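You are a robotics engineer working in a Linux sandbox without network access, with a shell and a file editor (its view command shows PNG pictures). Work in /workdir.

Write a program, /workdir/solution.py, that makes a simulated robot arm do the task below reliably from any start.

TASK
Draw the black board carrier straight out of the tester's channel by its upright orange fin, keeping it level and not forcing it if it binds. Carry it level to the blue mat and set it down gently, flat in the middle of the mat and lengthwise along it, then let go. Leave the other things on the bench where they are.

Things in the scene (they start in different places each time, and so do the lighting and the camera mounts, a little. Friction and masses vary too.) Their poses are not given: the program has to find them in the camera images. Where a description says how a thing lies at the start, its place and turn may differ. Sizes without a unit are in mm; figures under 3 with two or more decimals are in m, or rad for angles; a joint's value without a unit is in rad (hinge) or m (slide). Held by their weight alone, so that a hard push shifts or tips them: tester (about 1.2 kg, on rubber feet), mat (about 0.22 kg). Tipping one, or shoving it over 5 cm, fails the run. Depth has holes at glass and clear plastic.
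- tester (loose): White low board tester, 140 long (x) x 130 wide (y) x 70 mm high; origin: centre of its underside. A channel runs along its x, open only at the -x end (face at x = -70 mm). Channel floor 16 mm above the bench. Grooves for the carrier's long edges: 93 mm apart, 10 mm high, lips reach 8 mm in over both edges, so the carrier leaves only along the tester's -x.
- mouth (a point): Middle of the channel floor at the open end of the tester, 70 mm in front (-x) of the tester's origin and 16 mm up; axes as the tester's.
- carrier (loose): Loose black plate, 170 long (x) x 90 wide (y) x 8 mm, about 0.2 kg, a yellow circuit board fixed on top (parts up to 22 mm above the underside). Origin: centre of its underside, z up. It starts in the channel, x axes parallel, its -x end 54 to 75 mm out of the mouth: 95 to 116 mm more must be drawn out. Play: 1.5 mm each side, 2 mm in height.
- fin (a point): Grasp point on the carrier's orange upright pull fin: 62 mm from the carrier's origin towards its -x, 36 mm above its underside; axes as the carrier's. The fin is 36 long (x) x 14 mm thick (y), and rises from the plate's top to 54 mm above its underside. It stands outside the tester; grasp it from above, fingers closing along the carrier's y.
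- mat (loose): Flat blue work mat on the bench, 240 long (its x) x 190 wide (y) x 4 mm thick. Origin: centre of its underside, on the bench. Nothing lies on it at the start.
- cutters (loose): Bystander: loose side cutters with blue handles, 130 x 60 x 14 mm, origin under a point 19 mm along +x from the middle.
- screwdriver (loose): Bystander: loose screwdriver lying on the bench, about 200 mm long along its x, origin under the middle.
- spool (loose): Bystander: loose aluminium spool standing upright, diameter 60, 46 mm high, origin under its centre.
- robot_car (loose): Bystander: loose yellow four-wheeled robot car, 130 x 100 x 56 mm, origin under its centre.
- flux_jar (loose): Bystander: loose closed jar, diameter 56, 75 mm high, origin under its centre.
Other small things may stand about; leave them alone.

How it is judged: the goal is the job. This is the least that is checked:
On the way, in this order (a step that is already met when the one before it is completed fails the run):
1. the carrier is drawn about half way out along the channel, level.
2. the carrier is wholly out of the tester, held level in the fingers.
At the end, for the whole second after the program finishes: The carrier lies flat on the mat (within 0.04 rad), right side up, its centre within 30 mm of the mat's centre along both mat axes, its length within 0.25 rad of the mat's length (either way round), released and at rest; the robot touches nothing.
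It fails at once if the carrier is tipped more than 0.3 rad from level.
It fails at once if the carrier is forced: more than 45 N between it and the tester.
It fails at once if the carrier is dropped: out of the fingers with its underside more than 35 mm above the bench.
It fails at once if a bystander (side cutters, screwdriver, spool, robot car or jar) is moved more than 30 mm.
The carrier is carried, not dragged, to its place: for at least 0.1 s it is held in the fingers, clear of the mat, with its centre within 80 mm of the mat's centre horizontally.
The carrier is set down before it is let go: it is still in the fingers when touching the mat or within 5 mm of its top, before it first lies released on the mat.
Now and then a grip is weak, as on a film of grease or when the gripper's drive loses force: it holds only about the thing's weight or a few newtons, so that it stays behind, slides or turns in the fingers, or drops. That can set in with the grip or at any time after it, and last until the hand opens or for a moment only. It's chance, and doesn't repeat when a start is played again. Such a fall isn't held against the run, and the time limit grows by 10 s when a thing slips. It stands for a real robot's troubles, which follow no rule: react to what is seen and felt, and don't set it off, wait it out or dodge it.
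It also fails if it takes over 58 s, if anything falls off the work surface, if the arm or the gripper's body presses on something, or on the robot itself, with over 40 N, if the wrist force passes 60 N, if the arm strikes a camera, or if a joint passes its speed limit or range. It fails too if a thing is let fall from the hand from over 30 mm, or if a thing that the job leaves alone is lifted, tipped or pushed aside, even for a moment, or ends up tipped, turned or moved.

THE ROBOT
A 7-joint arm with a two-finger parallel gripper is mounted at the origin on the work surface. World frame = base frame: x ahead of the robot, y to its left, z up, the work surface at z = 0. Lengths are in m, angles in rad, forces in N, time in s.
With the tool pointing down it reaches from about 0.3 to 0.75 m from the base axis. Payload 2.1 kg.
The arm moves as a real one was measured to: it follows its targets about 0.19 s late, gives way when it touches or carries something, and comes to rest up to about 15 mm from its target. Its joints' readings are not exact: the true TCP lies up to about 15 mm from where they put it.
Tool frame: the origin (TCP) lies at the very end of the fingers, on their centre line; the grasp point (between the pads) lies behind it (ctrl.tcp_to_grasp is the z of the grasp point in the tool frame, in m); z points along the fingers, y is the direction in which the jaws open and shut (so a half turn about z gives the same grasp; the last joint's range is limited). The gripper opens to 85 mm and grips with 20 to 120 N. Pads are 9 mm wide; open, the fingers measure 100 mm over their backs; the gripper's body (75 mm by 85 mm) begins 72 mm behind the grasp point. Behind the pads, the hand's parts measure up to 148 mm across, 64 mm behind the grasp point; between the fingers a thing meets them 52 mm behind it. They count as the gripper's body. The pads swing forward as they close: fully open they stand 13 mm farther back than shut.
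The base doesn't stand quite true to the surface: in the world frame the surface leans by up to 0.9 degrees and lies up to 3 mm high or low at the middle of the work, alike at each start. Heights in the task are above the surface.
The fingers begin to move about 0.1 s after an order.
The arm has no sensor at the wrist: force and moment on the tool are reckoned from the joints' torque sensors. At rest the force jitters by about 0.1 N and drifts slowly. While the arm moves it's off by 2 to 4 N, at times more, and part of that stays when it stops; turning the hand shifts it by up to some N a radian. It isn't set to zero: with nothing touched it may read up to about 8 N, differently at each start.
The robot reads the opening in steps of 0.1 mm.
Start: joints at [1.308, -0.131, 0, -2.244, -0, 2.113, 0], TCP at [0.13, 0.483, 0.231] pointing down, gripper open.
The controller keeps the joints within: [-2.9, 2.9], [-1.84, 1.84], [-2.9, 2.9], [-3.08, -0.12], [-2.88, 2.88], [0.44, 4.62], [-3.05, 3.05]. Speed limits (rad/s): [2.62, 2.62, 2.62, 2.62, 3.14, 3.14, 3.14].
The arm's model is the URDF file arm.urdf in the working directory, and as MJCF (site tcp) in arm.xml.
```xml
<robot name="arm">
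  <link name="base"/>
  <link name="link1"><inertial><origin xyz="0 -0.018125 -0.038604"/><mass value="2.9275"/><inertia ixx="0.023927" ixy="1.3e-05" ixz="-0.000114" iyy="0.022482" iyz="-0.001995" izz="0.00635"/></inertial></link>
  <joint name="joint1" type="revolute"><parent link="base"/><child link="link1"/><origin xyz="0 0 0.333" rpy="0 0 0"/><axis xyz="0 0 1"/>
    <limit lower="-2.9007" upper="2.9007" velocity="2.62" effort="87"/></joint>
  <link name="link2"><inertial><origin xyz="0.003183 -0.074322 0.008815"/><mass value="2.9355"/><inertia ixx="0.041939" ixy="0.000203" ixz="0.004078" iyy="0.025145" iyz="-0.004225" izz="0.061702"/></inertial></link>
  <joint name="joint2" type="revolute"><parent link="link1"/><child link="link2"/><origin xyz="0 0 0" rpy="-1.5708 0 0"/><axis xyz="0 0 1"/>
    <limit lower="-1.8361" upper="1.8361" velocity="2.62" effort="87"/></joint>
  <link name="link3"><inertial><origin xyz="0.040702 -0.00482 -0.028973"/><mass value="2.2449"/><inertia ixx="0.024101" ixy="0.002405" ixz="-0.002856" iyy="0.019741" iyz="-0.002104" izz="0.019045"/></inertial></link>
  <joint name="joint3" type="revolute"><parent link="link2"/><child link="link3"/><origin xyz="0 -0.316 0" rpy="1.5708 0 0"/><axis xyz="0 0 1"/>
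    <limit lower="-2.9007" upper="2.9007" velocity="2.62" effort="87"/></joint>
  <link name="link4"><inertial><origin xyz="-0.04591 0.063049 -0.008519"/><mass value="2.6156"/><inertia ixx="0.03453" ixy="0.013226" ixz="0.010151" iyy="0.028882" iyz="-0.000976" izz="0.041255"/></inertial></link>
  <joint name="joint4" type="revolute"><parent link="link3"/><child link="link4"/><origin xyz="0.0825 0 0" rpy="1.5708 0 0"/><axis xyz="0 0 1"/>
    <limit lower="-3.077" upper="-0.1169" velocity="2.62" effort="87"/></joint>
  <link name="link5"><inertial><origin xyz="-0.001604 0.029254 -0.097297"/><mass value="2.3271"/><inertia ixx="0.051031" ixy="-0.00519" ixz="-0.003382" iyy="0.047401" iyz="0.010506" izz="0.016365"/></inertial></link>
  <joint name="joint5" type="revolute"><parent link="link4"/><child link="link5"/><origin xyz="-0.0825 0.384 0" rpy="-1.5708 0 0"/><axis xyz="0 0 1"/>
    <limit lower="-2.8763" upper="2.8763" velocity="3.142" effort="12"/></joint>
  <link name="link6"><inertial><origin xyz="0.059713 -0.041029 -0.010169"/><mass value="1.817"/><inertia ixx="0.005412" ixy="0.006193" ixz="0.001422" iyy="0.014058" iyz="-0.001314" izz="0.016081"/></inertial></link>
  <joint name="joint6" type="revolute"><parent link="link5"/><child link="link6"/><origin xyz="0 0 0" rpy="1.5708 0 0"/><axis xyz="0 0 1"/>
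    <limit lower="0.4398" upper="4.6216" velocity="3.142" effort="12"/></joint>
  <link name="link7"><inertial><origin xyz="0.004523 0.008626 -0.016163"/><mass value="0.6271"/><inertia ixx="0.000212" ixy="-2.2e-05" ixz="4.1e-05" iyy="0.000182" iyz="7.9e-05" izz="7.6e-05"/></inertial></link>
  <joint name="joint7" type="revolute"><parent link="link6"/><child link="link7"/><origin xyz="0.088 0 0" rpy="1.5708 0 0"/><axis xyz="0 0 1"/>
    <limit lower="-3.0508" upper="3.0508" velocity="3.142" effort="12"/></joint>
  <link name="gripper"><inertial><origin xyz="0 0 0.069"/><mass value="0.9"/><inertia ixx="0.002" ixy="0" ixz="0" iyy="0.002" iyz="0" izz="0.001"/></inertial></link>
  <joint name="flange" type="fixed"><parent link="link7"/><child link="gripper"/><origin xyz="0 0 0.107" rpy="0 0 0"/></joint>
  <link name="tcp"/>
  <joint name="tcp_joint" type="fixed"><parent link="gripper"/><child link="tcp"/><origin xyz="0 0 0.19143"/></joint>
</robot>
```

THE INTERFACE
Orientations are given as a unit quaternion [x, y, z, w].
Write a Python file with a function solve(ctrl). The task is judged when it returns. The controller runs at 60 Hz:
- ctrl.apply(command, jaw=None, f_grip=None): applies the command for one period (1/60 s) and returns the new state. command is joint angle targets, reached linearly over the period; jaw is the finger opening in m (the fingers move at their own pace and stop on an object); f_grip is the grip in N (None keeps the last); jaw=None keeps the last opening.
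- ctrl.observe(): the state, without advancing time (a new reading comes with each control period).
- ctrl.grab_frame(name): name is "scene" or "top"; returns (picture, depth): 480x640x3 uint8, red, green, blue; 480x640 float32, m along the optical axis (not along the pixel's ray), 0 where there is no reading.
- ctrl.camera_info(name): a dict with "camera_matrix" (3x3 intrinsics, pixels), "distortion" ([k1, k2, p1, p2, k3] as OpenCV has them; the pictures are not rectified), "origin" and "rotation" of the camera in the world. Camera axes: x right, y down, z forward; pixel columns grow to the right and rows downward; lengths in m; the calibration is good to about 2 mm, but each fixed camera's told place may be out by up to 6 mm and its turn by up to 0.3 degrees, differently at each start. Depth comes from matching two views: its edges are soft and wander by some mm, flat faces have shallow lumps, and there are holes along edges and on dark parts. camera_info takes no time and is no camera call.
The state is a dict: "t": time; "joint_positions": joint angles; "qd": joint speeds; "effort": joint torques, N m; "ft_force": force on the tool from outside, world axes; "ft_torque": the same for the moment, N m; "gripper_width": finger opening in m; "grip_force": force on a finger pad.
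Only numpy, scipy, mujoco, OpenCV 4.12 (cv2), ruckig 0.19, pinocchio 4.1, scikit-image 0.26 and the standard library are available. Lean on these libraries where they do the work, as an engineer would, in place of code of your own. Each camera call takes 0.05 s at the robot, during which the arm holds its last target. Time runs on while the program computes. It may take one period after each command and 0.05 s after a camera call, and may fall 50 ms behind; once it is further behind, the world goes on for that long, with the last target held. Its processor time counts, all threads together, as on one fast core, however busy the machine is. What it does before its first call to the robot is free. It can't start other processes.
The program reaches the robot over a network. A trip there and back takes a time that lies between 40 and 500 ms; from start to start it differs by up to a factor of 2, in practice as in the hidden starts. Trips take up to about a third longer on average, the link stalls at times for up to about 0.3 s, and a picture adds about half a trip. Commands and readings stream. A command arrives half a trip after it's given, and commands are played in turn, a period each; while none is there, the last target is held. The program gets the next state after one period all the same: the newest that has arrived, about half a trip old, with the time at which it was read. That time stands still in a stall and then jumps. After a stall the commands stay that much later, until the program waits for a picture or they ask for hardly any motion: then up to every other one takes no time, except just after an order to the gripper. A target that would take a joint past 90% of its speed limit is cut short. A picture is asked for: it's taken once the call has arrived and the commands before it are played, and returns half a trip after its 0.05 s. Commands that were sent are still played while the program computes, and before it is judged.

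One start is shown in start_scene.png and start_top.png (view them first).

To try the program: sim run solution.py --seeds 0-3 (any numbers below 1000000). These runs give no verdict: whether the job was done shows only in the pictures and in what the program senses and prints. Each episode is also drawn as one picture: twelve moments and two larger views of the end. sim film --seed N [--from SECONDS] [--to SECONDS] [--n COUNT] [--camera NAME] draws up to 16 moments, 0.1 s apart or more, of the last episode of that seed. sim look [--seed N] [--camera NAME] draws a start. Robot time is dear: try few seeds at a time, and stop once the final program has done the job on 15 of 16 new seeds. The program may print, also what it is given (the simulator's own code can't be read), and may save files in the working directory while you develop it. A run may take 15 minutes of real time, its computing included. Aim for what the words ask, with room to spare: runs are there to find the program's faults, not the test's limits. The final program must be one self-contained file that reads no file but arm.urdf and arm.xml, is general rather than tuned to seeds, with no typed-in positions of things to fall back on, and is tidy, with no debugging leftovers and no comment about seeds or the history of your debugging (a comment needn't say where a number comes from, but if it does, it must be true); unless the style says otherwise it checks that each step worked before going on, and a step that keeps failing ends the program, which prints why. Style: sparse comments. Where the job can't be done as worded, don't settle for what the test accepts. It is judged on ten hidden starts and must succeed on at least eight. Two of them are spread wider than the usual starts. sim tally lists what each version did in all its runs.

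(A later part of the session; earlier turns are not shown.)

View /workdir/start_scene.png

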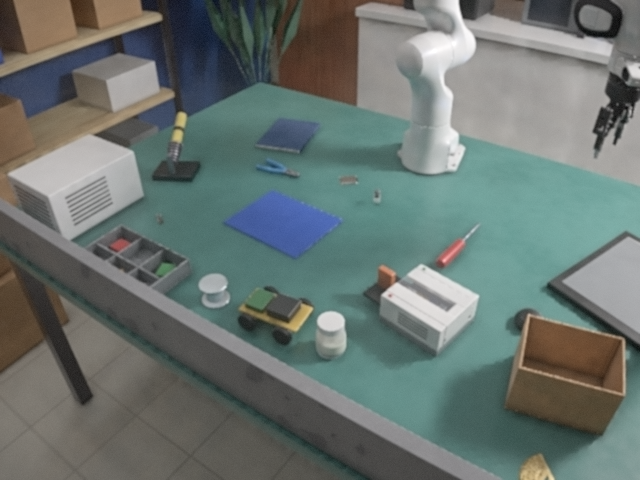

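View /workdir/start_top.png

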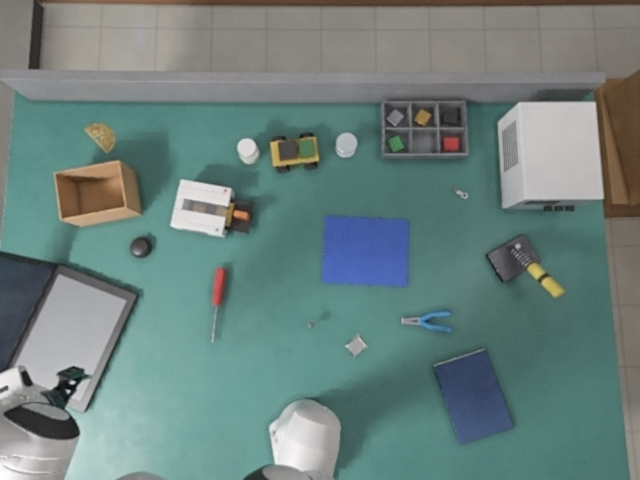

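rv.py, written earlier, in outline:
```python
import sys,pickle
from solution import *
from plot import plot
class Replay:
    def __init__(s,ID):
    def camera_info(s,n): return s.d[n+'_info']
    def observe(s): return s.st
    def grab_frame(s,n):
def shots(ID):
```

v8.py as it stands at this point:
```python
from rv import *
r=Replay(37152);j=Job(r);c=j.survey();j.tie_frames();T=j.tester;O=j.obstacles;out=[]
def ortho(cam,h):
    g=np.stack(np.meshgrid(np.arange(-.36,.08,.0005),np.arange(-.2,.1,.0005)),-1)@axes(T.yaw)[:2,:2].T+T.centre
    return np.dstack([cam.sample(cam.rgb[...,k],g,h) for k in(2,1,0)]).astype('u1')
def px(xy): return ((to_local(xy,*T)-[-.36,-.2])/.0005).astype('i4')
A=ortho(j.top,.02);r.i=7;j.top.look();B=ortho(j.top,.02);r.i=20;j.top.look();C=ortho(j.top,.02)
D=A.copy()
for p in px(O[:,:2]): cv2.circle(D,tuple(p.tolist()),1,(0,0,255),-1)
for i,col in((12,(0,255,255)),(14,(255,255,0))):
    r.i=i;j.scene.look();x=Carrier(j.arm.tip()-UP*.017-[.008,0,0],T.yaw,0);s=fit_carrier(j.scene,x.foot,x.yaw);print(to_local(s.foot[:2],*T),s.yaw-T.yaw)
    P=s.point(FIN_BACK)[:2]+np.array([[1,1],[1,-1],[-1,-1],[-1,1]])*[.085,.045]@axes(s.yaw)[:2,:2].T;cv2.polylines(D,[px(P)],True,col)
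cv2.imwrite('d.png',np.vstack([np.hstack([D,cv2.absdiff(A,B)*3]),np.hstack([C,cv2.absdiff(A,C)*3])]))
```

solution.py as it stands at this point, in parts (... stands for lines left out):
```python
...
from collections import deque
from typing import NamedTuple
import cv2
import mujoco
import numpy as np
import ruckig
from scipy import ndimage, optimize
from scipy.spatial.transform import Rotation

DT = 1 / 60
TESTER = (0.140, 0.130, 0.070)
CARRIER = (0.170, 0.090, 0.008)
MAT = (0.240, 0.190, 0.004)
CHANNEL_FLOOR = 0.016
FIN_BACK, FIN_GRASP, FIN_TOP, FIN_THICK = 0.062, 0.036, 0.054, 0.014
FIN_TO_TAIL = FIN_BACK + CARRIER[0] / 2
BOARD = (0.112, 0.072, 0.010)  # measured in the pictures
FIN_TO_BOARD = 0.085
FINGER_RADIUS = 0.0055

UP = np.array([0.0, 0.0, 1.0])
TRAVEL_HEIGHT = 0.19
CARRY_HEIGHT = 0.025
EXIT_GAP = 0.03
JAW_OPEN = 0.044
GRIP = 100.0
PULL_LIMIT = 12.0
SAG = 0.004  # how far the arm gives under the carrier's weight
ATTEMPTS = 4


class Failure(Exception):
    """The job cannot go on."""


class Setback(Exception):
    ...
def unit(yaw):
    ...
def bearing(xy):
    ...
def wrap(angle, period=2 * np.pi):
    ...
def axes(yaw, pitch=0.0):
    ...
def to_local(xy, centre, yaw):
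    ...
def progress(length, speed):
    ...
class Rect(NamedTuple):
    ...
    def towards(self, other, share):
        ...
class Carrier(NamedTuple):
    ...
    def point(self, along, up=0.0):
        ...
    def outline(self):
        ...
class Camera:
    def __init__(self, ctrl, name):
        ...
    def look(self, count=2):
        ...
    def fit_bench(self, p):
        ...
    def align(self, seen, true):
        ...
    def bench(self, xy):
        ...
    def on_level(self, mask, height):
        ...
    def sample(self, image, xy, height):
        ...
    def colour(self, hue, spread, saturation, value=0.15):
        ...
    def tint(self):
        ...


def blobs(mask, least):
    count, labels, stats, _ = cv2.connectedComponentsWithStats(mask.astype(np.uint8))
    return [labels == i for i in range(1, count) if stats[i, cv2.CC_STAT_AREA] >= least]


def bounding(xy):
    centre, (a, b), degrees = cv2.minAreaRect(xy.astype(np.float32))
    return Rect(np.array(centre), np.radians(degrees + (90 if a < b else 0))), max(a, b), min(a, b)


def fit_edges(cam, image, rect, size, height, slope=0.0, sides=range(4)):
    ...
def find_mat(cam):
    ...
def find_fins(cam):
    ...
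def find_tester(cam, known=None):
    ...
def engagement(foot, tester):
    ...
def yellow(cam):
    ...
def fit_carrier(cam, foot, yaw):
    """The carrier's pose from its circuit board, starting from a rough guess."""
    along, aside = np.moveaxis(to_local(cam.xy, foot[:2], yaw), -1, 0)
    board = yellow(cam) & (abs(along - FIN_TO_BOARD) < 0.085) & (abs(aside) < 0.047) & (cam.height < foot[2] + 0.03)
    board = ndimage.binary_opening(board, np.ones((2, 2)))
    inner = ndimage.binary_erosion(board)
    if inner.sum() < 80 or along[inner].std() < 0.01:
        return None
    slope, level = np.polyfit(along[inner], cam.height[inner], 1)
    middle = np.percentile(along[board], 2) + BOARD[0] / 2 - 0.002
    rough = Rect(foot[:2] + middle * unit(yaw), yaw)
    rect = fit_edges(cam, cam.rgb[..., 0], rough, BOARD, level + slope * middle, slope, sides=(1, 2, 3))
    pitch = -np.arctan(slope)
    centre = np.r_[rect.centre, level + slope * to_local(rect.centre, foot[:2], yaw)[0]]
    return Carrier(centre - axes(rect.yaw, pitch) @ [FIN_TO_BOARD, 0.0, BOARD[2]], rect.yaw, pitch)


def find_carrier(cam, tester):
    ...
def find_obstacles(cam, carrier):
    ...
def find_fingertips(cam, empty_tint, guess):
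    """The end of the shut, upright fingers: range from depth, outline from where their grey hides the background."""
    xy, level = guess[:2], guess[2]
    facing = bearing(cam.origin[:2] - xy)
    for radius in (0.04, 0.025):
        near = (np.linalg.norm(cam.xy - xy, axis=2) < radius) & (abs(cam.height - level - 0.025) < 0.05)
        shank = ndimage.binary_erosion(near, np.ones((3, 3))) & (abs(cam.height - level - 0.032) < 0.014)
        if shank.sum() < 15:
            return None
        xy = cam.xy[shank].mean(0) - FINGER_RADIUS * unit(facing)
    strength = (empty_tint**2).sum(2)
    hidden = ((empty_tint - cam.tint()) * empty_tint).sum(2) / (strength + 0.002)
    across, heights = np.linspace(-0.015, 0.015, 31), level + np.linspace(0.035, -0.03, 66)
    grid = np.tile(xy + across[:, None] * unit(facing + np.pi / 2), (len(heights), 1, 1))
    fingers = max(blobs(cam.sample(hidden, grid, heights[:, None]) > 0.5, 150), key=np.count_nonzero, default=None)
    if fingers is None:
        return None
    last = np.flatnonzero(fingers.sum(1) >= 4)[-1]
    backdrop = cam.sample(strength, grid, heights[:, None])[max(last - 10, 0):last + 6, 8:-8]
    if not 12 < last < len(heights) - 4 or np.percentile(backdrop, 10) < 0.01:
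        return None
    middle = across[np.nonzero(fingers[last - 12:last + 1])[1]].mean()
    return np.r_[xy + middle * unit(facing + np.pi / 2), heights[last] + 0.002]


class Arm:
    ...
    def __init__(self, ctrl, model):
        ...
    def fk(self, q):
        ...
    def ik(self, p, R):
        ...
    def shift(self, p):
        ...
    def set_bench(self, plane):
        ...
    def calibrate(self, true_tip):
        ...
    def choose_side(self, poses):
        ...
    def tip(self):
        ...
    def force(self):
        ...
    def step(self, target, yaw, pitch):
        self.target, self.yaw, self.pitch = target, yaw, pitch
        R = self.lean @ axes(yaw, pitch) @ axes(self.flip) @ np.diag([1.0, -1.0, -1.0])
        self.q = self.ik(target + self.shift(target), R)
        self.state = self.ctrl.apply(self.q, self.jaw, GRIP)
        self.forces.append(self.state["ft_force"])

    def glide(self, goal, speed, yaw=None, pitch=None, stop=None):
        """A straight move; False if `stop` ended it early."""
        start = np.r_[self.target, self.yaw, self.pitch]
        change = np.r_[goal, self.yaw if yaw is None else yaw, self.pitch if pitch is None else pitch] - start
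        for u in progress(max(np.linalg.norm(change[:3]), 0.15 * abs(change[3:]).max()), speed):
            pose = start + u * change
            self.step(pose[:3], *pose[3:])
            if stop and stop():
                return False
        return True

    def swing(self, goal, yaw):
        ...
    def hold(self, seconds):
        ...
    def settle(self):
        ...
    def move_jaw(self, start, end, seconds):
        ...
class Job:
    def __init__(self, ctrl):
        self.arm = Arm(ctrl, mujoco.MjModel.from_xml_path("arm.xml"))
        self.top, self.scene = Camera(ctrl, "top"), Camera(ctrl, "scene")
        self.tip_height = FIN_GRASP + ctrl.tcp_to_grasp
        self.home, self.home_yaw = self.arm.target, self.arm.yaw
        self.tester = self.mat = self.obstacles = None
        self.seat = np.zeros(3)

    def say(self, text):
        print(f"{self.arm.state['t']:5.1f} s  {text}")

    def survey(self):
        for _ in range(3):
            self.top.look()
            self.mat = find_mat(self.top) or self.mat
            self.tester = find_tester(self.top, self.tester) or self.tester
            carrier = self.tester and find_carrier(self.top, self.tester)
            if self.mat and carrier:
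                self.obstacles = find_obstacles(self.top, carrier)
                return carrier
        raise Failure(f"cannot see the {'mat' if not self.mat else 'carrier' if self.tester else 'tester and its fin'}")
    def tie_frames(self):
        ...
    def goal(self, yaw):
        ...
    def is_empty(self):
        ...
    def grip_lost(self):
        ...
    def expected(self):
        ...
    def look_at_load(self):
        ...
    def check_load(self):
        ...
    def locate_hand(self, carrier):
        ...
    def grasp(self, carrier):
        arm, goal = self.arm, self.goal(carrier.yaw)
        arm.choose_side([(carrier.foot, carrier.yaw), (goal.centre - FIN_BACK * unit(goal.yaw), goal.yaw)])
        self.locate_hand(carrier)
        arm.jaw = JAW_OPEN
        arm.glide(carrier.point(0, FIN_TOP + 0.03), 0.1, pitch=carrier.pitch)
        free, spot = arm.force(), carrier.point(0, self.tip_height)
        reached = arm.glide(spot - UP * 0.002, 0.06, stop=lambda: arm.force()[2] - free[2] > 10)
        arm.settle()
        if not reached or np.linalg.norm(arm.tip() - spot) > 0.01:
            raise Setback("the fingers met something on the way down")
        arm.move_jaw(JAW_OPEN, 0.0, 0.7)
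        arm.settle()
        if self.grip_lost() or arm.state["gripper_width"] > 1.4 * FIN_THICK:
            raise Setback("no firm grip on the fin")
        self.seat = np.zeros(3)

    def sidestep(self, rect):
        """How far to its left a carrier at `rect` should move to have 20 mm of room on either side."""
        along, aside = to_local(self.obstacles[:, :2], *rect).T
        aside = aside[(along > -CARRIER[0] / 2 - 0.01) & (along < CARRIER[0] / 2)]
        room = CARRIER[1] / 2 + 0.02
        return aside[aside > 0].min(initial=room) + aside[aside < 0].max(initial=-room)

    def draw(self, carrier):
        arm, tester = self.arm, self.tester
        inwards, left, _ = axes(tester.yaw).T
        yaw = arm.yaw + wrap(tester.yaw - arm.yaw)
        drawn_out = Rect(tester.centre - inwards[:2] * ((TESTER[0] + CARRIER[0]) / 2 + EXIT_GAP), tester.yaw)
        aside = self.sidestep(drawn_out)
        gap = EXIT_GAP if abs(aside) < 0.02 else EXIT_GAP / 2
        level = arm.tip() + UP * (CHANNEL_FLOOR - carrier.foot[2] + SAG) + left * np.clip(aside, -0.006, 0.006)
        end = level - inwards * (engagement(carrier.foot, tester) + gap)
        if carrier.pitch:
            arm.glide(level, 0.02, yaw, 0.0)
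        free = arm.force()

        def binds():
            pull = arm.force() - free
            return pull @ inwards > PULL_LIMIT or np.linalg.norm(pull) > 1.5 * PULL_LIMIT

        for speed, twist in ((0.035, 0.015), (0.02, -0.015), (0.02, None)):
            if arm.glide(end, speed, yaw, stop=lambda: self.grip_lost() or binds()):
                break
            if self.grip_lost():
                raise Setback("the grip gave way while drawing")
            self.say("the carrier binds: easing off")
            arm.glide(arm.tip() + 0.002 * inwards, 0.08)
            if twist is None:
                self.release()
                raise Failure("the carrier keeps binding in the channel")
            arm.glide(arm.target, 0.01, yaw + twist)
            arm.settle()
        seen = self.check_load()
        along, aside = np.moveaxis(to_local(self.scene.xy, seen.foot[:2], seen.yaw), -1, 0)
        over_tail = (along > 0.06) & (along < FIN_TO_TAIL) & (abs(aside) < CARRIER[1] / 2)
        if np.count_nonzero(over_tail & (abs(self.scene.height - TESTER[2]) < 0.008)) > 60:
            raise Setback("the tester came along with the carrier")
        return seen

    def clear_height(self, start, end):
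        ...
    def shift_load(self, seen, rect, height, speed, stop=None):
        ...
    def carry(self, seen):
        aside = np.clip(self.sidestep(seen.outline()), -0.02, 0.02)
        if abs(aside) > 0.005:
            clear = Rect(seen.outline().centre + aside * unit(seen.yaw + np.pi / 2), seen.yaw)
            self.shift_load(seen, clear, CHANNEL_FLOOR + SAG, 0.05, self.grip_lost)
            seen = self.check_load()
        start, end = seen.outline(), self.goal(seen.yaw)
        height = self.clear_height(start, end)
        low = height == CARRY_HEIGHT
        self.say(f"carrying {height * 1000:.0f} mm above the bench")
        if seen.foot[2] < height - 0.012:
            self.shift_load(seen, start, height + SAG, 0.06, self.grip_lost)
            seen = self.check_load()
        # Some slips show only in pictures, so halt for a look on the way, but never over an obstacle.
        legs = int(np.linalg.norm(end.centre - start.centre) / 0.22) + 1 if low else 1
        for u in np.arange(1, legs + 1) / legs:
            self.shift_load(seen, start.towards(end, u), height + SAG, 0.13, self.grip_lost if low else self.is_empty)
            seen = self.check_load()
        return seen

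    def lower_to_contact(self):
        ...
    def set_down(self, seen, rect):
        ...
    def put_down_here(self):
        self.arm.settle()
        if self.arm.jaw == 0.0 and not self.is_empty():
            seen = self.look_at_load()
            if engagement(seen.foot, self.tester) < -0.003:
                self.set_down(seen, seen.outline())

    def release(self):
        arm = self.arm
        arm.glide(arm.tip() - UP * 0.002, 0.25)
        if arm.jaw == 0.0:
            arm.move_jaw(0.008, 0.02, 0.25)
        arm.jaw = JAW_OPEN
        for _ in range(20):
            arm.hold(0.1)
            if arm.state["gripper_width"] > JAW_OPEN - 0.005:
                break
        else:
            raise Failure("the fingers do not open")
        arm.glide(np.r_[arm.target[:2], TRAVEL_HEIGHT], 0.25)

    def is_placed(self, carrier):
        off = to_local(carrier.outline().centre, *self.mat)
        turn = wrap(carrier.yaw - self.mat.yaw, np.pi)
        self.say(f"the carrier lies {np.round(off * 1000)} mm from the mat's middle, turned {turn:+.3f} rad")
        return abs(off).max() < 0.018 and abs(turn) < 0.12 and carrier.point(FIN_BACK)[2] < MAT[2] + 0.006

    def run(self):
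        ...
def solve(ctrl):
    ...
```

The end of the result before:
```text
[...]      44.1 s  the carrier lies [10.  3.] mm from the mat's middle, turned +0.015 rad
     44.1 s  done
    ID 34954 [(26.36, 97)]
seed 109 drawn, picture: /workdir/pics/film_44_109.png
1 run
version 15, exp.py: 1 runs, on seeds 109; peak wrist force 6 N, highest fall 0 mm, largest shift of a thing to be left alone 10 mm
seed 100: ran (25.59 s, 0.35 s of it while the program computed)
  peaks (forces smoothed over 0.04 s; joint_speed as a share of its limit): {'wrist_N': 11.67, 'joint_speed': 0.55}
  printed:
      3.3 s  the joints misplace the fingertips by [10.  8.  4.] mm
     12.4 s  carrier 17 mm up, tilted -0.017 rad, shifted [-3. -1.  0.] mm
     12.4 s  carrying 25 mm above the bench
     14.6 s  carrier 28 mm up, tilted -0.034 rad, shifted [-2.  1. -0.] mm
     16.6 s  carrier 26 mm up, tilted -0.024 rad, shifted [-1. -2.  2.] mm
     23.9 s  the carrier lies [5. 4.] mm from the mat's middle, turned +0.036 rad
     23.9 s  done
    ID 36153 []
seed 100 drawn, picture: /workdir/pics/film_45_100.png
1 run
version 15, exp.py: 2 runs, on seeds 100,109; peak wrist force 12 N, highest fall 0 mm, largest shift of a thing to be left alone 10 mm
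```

```bash
cd /workdir; cat > v8.py <<'E'
from rv import *
r=Replay(34954);j=Job(r);c=j.survey();j.tie_frames();T=j.tester;O=j.obstacles;print([(i,f[0],round(f[2]['t'],1)) for i,f in enumerate(r.fr)])
def ortho(cam,h):
    g=np.stack(np.meshgrid(np.arange(-.36,.08,.0005),np.arange(-.2,.1,.0005)),-1)@axes(T.yaw)[:2,:2].T+T.centre
    return np.dstack([cam.sample(cam.rgb[...,k],g,h) for k in(2,1,0)]).astype('u1')
def px(xy): return ((to_local(xy,*T)-[-.36,-.2])/.0005).astype('i4')
A=ortho(j.top,.02);tops=[i for i,f in enumerate(r.fr) if f[0]=='top'];r.i=tops[2];j.top.look();B=ortho(j.top,.02);r.i=tops[4];j.top.look();C=ortho(j.top,.02)
D=A.copy()
for p in px(O[:,:2]): cv2.circle(D,tuple(p.tolist()),1,(0,0,255),-1)
for gap in(0,.03):
    P=T.centre+(np.array([[1,1],[1,-1],[-1,-1],[-1,1]])*[.085,.045]-[.155+gap,0])@axes(T.yaw)[:2,:2].T;cv2.polylines(D,[px(P)],True,(0,255,255))
S=shots(34954)
cv2.imwrite('d.png',np.vstack([np.hstack([D,B]),np.hstack([C,cv2.resize(S[1],(880,600))])]))
curves(36153)
E
python3 v8.py
```

View /workdir/d.png

View /workdir/p.png

```text
[(0, 'top', 0.1), (1, 'top', 0.3), (2, 'scene', 0.5), (3, 'scene', 0.6), (4, 'scene', 0.7), (5, 'scene', 3.6), (6, 'scene', 3.7), (7, 'scene', 12.0), (8, 'scene', 12.1), (9, 'scene', 12.6), (10, 'scene', 12.7), (11, 'scene', 15.6), (12, 'scene', 15.7), (13, 'top', 19.5), (14, 'top', 19.6), (15, 'scene', 19.8), (16, 'scene', 22.9), (17, 'scene', 23.0), (18, 'scene', 30.2), (19, 'scene', 30.3), (20, 'scene', 31.5), (21, 'scene', 31.6), (22, 'scene', 33.4), (23, 'scene', 33.5), (24, 'scene', 36.3), (25, 'scene', 36.4), (26, 'scene', 40.0), (27, 'scene', 40.1), (28, 'top', 44.4), (29, 'top', 44.5)]
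Traceback (most recent call last):
  File "/workdir/v8.py", line 13, in <module>
    cv2.imwrite('d.png',np.vstack([np.hstack([D,B]),np.hstack([C,cv2.resize(S[1],(880,600))])]))
                                                    ~~~~~~~~~^^^^^^^^^^^^^^^^^^^^^^^^^^^^^^^^
ValueError: all the input array dimensions except for the concatenation axis must match exactly, but along dimension 0, the array at index 0 has size 601 and the array at index 1 has size 600
```

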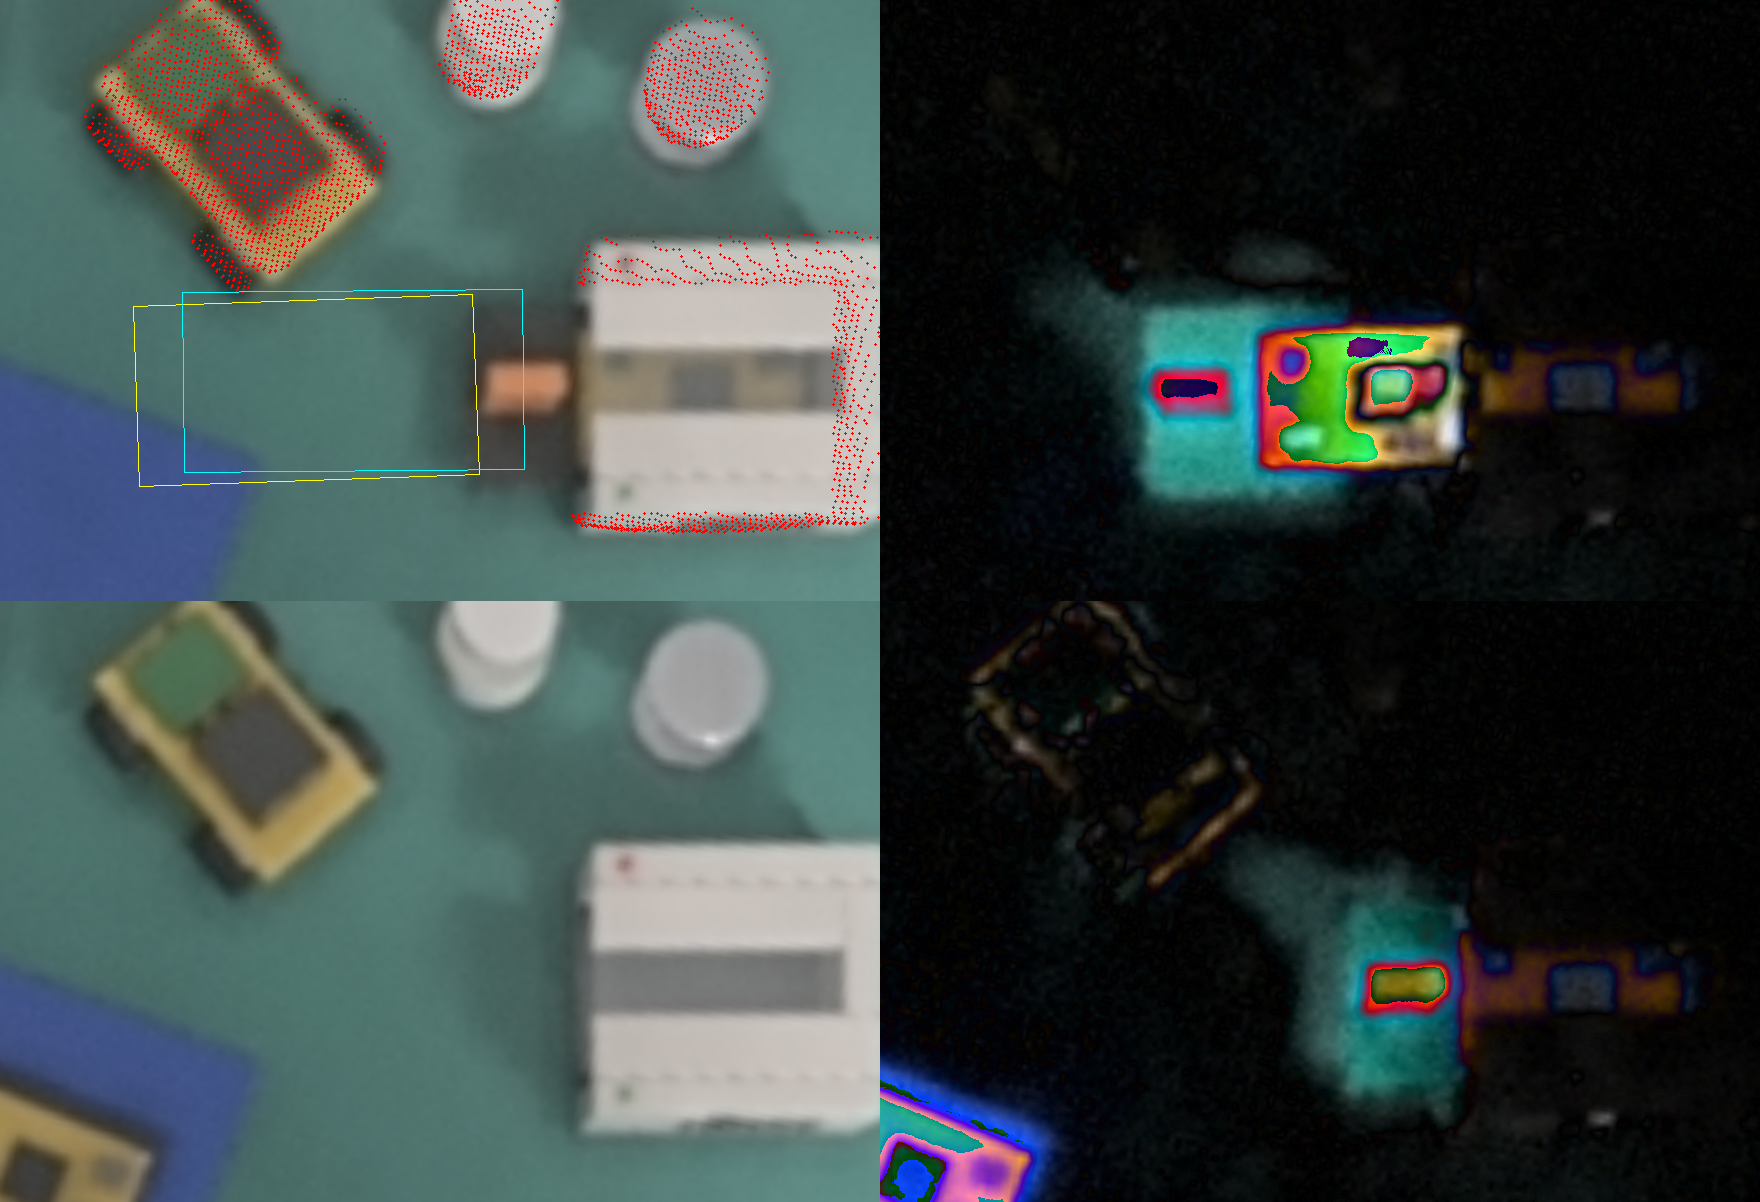

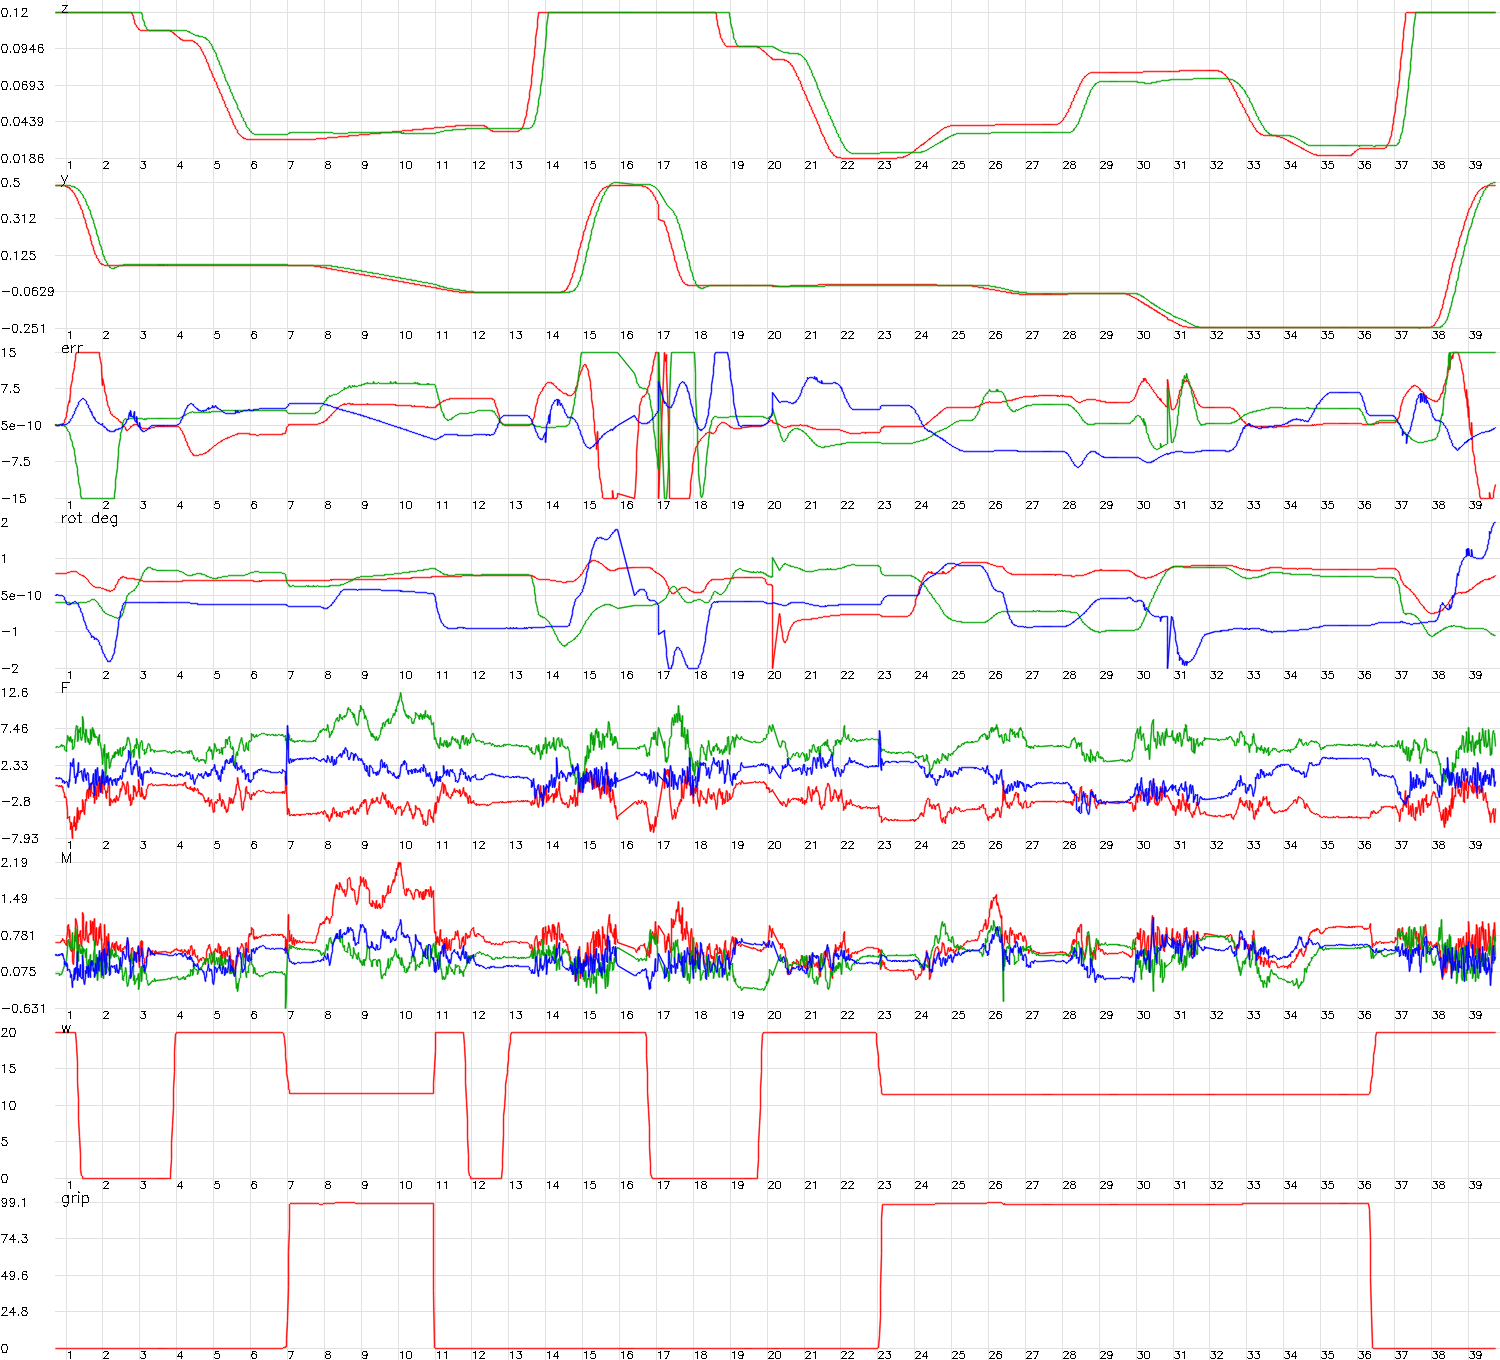

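```bash
cd /workdir; sed -i 's/(880,600)/C.shape[1::-1]/' v8.py; python3 v8.py >/dev/null
```

View /workdir/d.png

View /workdir/p.png

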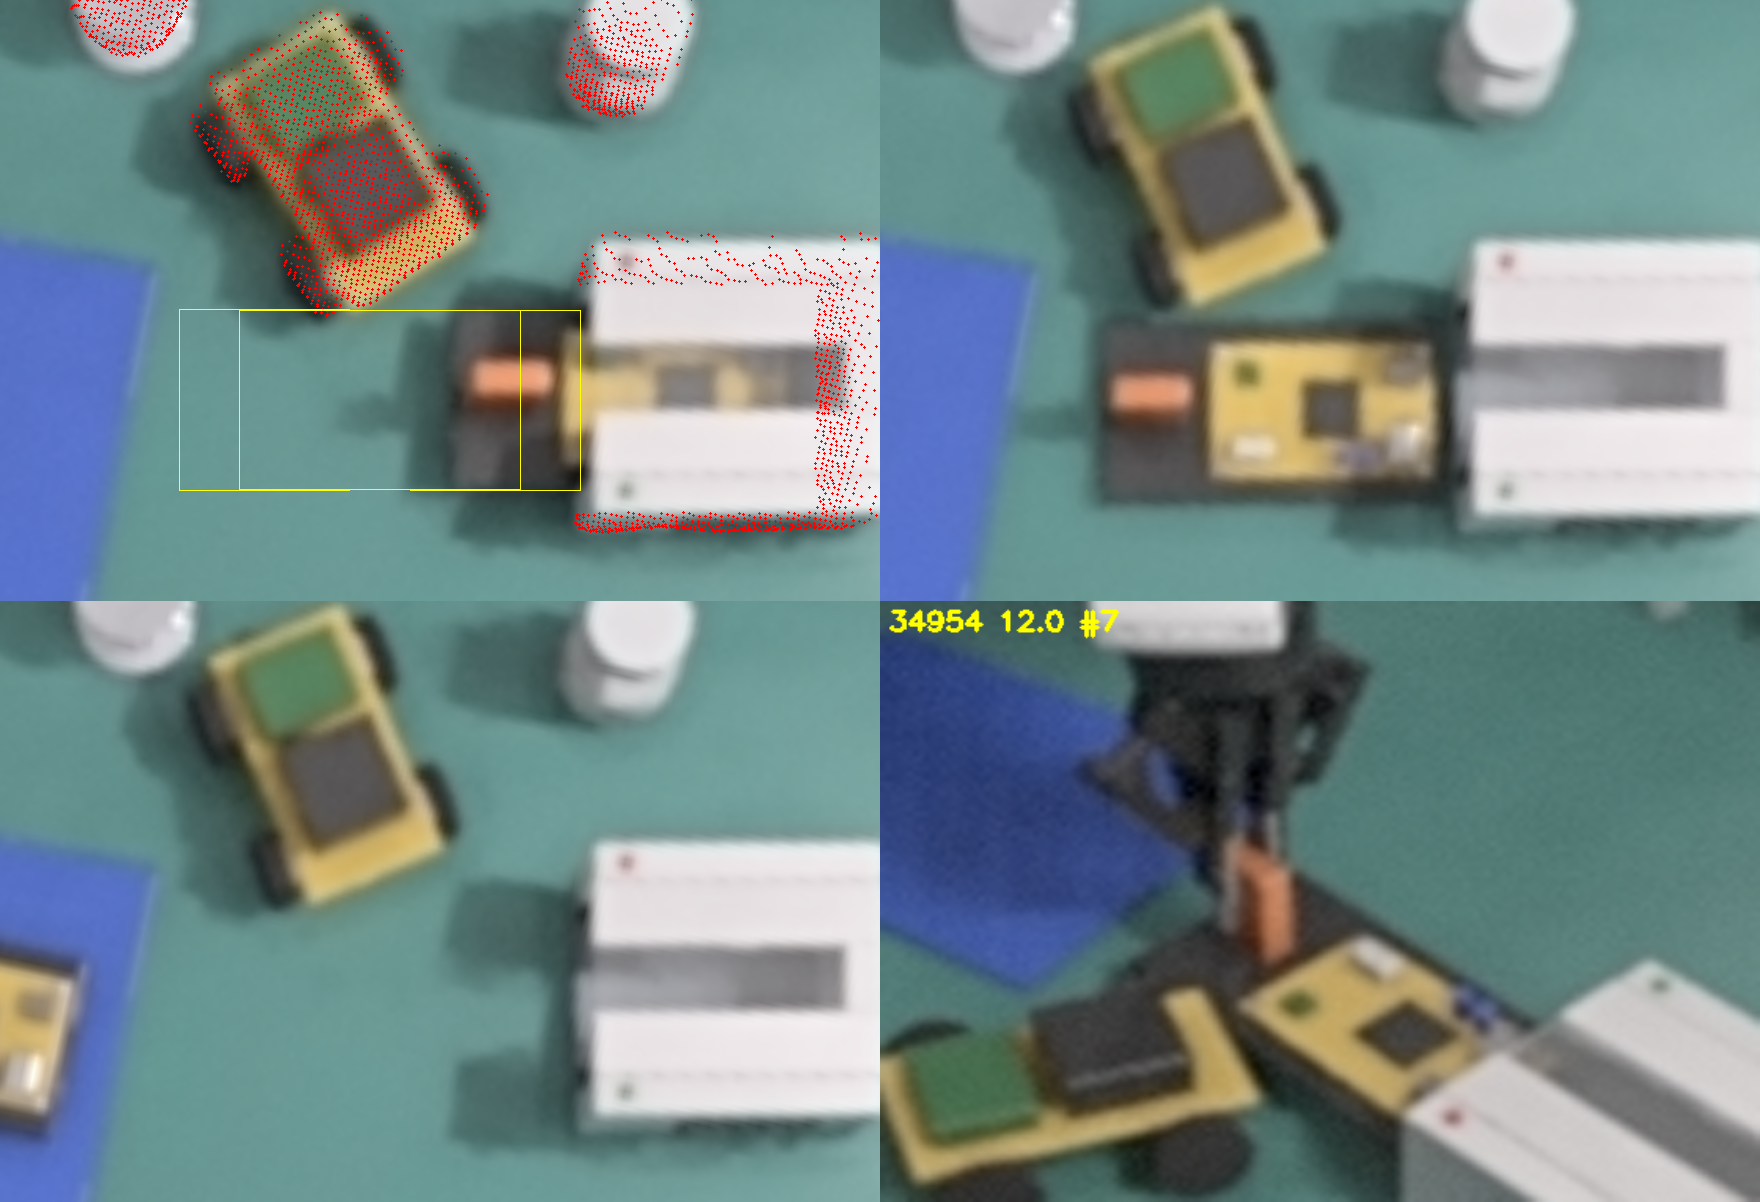

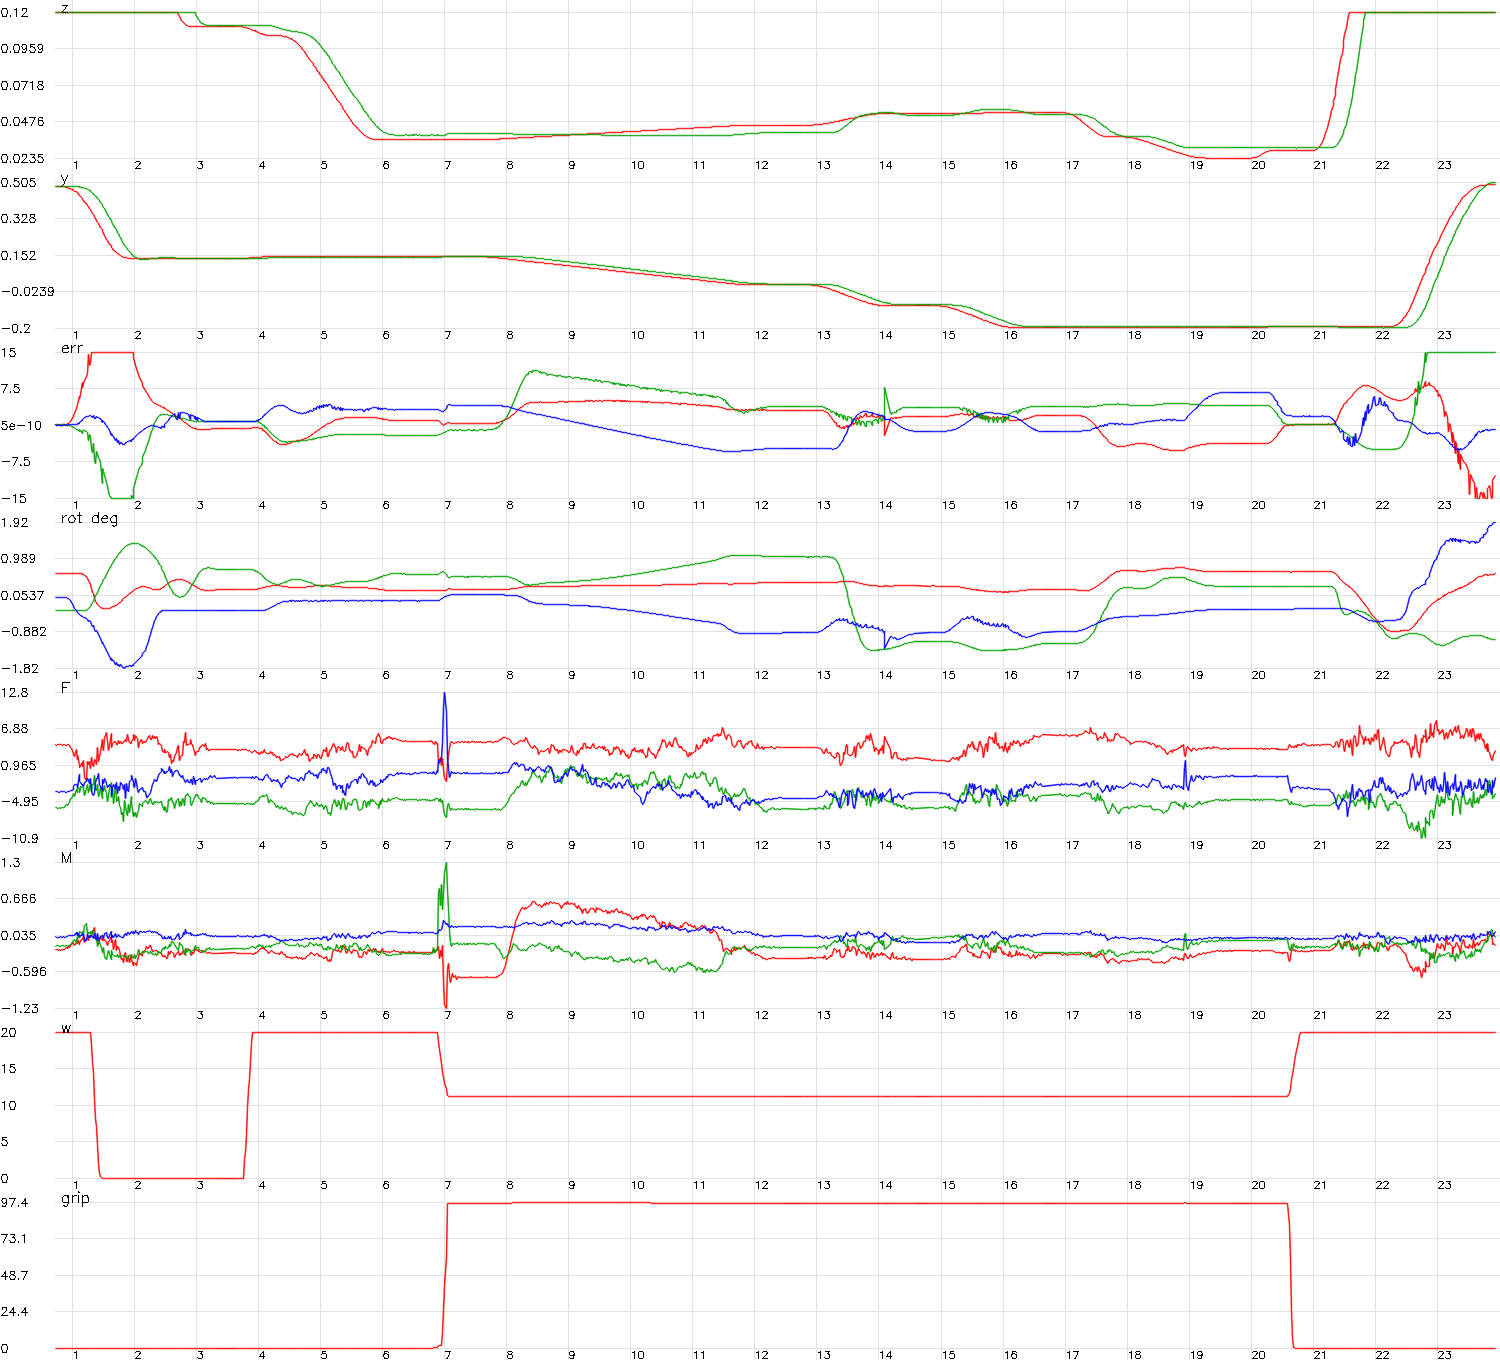

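```bash
cd /workdir; python3 - <<'E'
s=open('solution.py').read()
def rep(a,b):
    global s
    assert s.count(a)==1,a
    s=s.replace(a,b)
def sub(a,b,new):
    global s
    i=s.index(a);j=s.index(b,i);s=s[:i]+new+s[j:]
rep("CHANNEL_FLOOR = 0.016\n","CHANNEL_FLOOR, CHANNEL_PLAY = 0.016, 0.003\n")
rep("ATTEMPTS = 4\n","STICTION = 0.003  # how far the arm stays behind a slow move\nATTEMPTS = 4\n")
rep('''def bounding(xy):''','''def largest(mask, least):
    return max(blobs(mask, least), key=np.count_nonzero, default=None)


def bounding(xy):''')
rep("max(blobs(cam.sample(hidden, grid, heights[:, None]) > 0.5, 150), key=np.count_nonzero, default=None)","largest(cam.sample(hidden, grid, heights[:, None]) > 0.5, 150)")
rep("(abs(aside) < 0.047)","(abs(aside) < 0.04)")
rep('''    board = ndimage.binary_opening(board, np.ones((2, 2)))
''','''    board = largest(ndimage.binary_opening(board, np.ones((2, 2))), 100)
    if board is None:
        return None
''')
sub("    def glide(","    def hold(",'''    def follow(self, path, length, speed, stop=None):
        """Move along `path`, which maps 0..1 to (target, yaw, pitch); False if `stop` ended it early."""
        for u in progress(length, speed):
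            self.step(*path(u))
            if stop and stop():
                return False
        return True

    def glide(self, goal, speed, yaw=None, pitch=None, stop=None):
        start, turn = self.target, np.array([self.yaw, self.pitch])
        change = np.array([self.yaw if yaw is None else yaw, self.pitch if pitch is None else pitch]) - turn
        length = max(np.linalg.norm(goal - start), 0.15 * abs(change).max())
        return self.follow(lambda u: (start + u * (goal - start), *(turn + u * change)), length, speed, stop)

    def swing(self, goal, yaw):
        """A fast move on an arc about the base, ending upright."""
        start = np.r_[np.hypot(*self.target[:2]), bearing(self.target), self.target[2], self.yaw, self.pitch]
        change = np.r_[np.hypot(*goal[:2]), bearing(goal), goal[2], yaw, 0.0] - start

        def arc(u):
            radius, azimuth, height, *turn = start + u * change
            return np.r_[radius * unit(azimuth), height], *turn

        self.follow(arc, np.linalg.norm(change * [1, 0.5, 1, 0.25, 0.25]), 0.7)

''')
sub("        arm.move_jaw(JAW_OPEN, 0.0, 0.7)","    def sidestep",'''        self.seat = np.zeros(3)
        for _ in range(3):
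            arm.move_jaw(JAW_OPEN, 0.024, 0.25)
            arm.move_jaw(0.024, 0.008, 0.7)
            arm.jaw = 0.0
            arm.settle()
            if self.is_empty() or arm.state["gripper_width"] > 1.4 * FIN_THICK:
                raise Setback("the fingers did not close on the fin")
            if not self.grip_lost():
                return
            self.say("the grip is weak: gripping again")
            self.open_hand()
        raise Setback("no firm grip on the fin")

''')
sub("    def draw(","        seen = self.check_load()\n        along",'''    def exit_line(self, carrier):
        """The hand's pose as a function of the carrier's length still in the channel, and that length at the end."""
        tester = self.tester
        inwards, left, _ = axes(tester.yaw).T
        yaw = carrier.yaw + wrap(tester.yaw - carrier.yaw)
        drawn_out = self.arm.tip() - inwards * engagement(carrier.foot, tester) + UP * (CHANNEL_FLOOR - carrier.foot[2])
        drawn_out -= left * to_local(carrier.foot[:2], *tester)[1]
        aside = self.sidestep(Rect(tester.centre - inwards[:2] * ((TESTER[0] + CARRIER[0]) / 2 + EXIT_GAP), tester.yaw))
        veer = np.clip(abs(aside) - 0.008, 0.0, 0.016)

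        def pose(inside):
            # A thing close beside the way out is passed by swivelling within the channel's play.
            swivel = min(veer / FIN_TO_TAIL, CHANNEL_PLAY / max(inside, 0.01))
            sideways = np.sign(aside) * (swivel * (FIN_TO_TAIL - inside / 2) + min(veer, STICTION))
            lift = SAG * np.clip(1 - inside / 0.11, 0, 1)
            return drawn_out + inwards * inside + left * sideways + UP * lift, yaw - 0.7 * np.sign(aside) * swivel, 0.0

        return pose, -EXIT_GAP if abs(aside) < 0.032 else -EXIT_GAP / 2

    def draw(self, carrier):
        arm, inwards = self.arm, axes(self.tester.yaw)[:, 0]
        pose, end = self.exit_line(carrier)
        start, free = engagement(carrier.foot, self.tester), arm.force()

        def binds():
            pull = arm.force() - free
            return pull @ inwards > PULL_LIMIT or np.linalg.norm(pull) > 1.5 * PULL_LIMIT

        target, yaw, pitch = pose(start)
        arm.glide(target, 0.03, yaw, pitch, self.grip_lost)
        for speed, twist in ((0.035, 0.015), (0.02, -0.015), (0.02, None)):
            if arm.follow(lambda u: pose(start + u * (end - start)), start - end, speed, lambda: self.grip_lost() or binds()):
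                break
            if self.grip_lost():
                raise Setback("the grip gave way while drawing")
            self.say("the carrier binds: easing off")
            start = (arm.tip() - pose(0.0)[0]) @ inwards + 0.002
            target, yaw, _ = pose(start)
            arm.glide(target, 0.08, yaw)
            if twist is None:
                self.release()
                raise Failure("the carrier keeps binding in the channel")
            arm.glide(target, 0.01, yaw + twist)
            arm.glide(target, 0.01, yaw)
''')
sub("    def release(","    def is_placed",'''    def open_hand(self):
        arm = self.arm
        if arm.jaw == 0.0:
            arm.move_jaw(0.008, 0.02, 0.25)
        arm.jaw = JAW_OPEN
        for _ in range(20):
            arm.hold(0.1)
            if arm.state["gripper_width"] > JAW_OPEN - 0.005:
                return
        raise Failure("the fingers do not open")

    def release(self):
        arm = self.arm
        arm.glide(arm.tip() - UP * 0.002, 0.25)
        self.open_hand()
        arm.glide(np.r_[arm.target[:2], TRAVEL_HEIGHT], 0.25)

''')
open('solution.py','w').write(s)
E
cat solution.py rec.py > exp.py; sim run exp.py --seeds 109; sim run exp.py --seeds 100;  sim run exp.py --seeds 6; sim tally | tail -2
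```

```text
seed 109: ran (28.5 s, 0.44 s of it while the program computed)
  peaks (forces smoothed over 0.04 s; joint_speed as a share of its limit): {'wrist_N': 4.26, 'joint_speed': 0.56}
  printed:
      3.5 s  the joints misplace the fingertips by [10. 10.  9.] mm
     13.4 s  carrier 13 mm up, tilted -0.034 rad, shifted [-1. -3.  3.] mm
     14.7 s  carrier 17 mm up, tilted +0.003 rad, shifted [-1.  2. -2.] mm
     14.7 s  carrying 35 mm above the bench
     16.2 s  carrier 32 mm up, tilted -0.011 rad, shifted [ 1. -0.  1.] mm
     19.2 s  carrier 39 mm up, tilted +0.010 rad, shifted [-6.  3. -3.] mm
     26.8 s  the carrier lies [6. 4.] mm from the mat's middle, turned +0.002 rad
     26.8 s  done
    ID 34954 [(7.49, 82), (7.51, 90), (7.53, 98)]
seed 109 drawn, picture: /workdir/pics/film_46_109.png
1 run
seed 100: ran (26.57 s, 0.31 s of it while the program computed)
  peaks (forces smoothed over 0.04 s; joint_speed as a share of its limit): {'wrist_N': 9.6, 'joint_speed': 0.55}
  printed:
      3.3 s  the joints misplace the fingertips by [10.  8.  4.] mm
     13.3 s  carrier 18 mm up, tilted -0.007 rad, shifted [-3. -1. -1.] mm
     13.3 s  carrying 25 mm above the bench
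     15.5 s  carrier 29 mm up, tilted -0.028 rad, shifted [-3.  2. -1.] mm
     17.6 s  carrier 25 mm up, tilted -0.016 rad, shifted [-0. -2.  2.] mm
     24.9 s  the carrier lies [4. 5.] mm from the mat's middle, turned +0.013 rad
     24.9 s  done
    ID 36153 [(7.33, 84), (7.35, 92), (7.36, 94), (7.38, 96)]
seed 100 drawn, picture: /workdir/pics/film_47_100.png
1 run
seed 6: ran (25.58 s, 0.3 s of it while the program computed)
  peaks (forces smoothed over 0.04 s; joint_speed as a share of its limit): {'wrist_N': 4.32, 'joint_speed': 0.58}
  printed:
      3.5 s  the joints misplace the fingertips by [ 9. -0.  5.] mm
     13.6 s  carrier 15 mm up, tilted -0.024 rad, shifted [ 2. -2.  2.] mm
     13.6 s  carrying 25 mm above the bench
     16.2 s  carrier 26 mm up, tilted -0.021 rad, shifted [-5.  3. -3.] mm
     23.8 s  the carrier lies [ 3. -2.] mm from the mat's middle, turned +0.009 rad
     23.8 s  done
    ID 37152 [(7.37, 82), (7.38, 90), (7.4, 97)]
seed 6 drawn, picture: /workdir/pics/film_48_6.png
1 run
version 16, exp.py: 3 runs, on seeds 6,100,109; peak wrist force 10 N, highest fall 0 mm, largest shift of a thing to be left alone 0 mm
The program as it stands hasn't run.
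```

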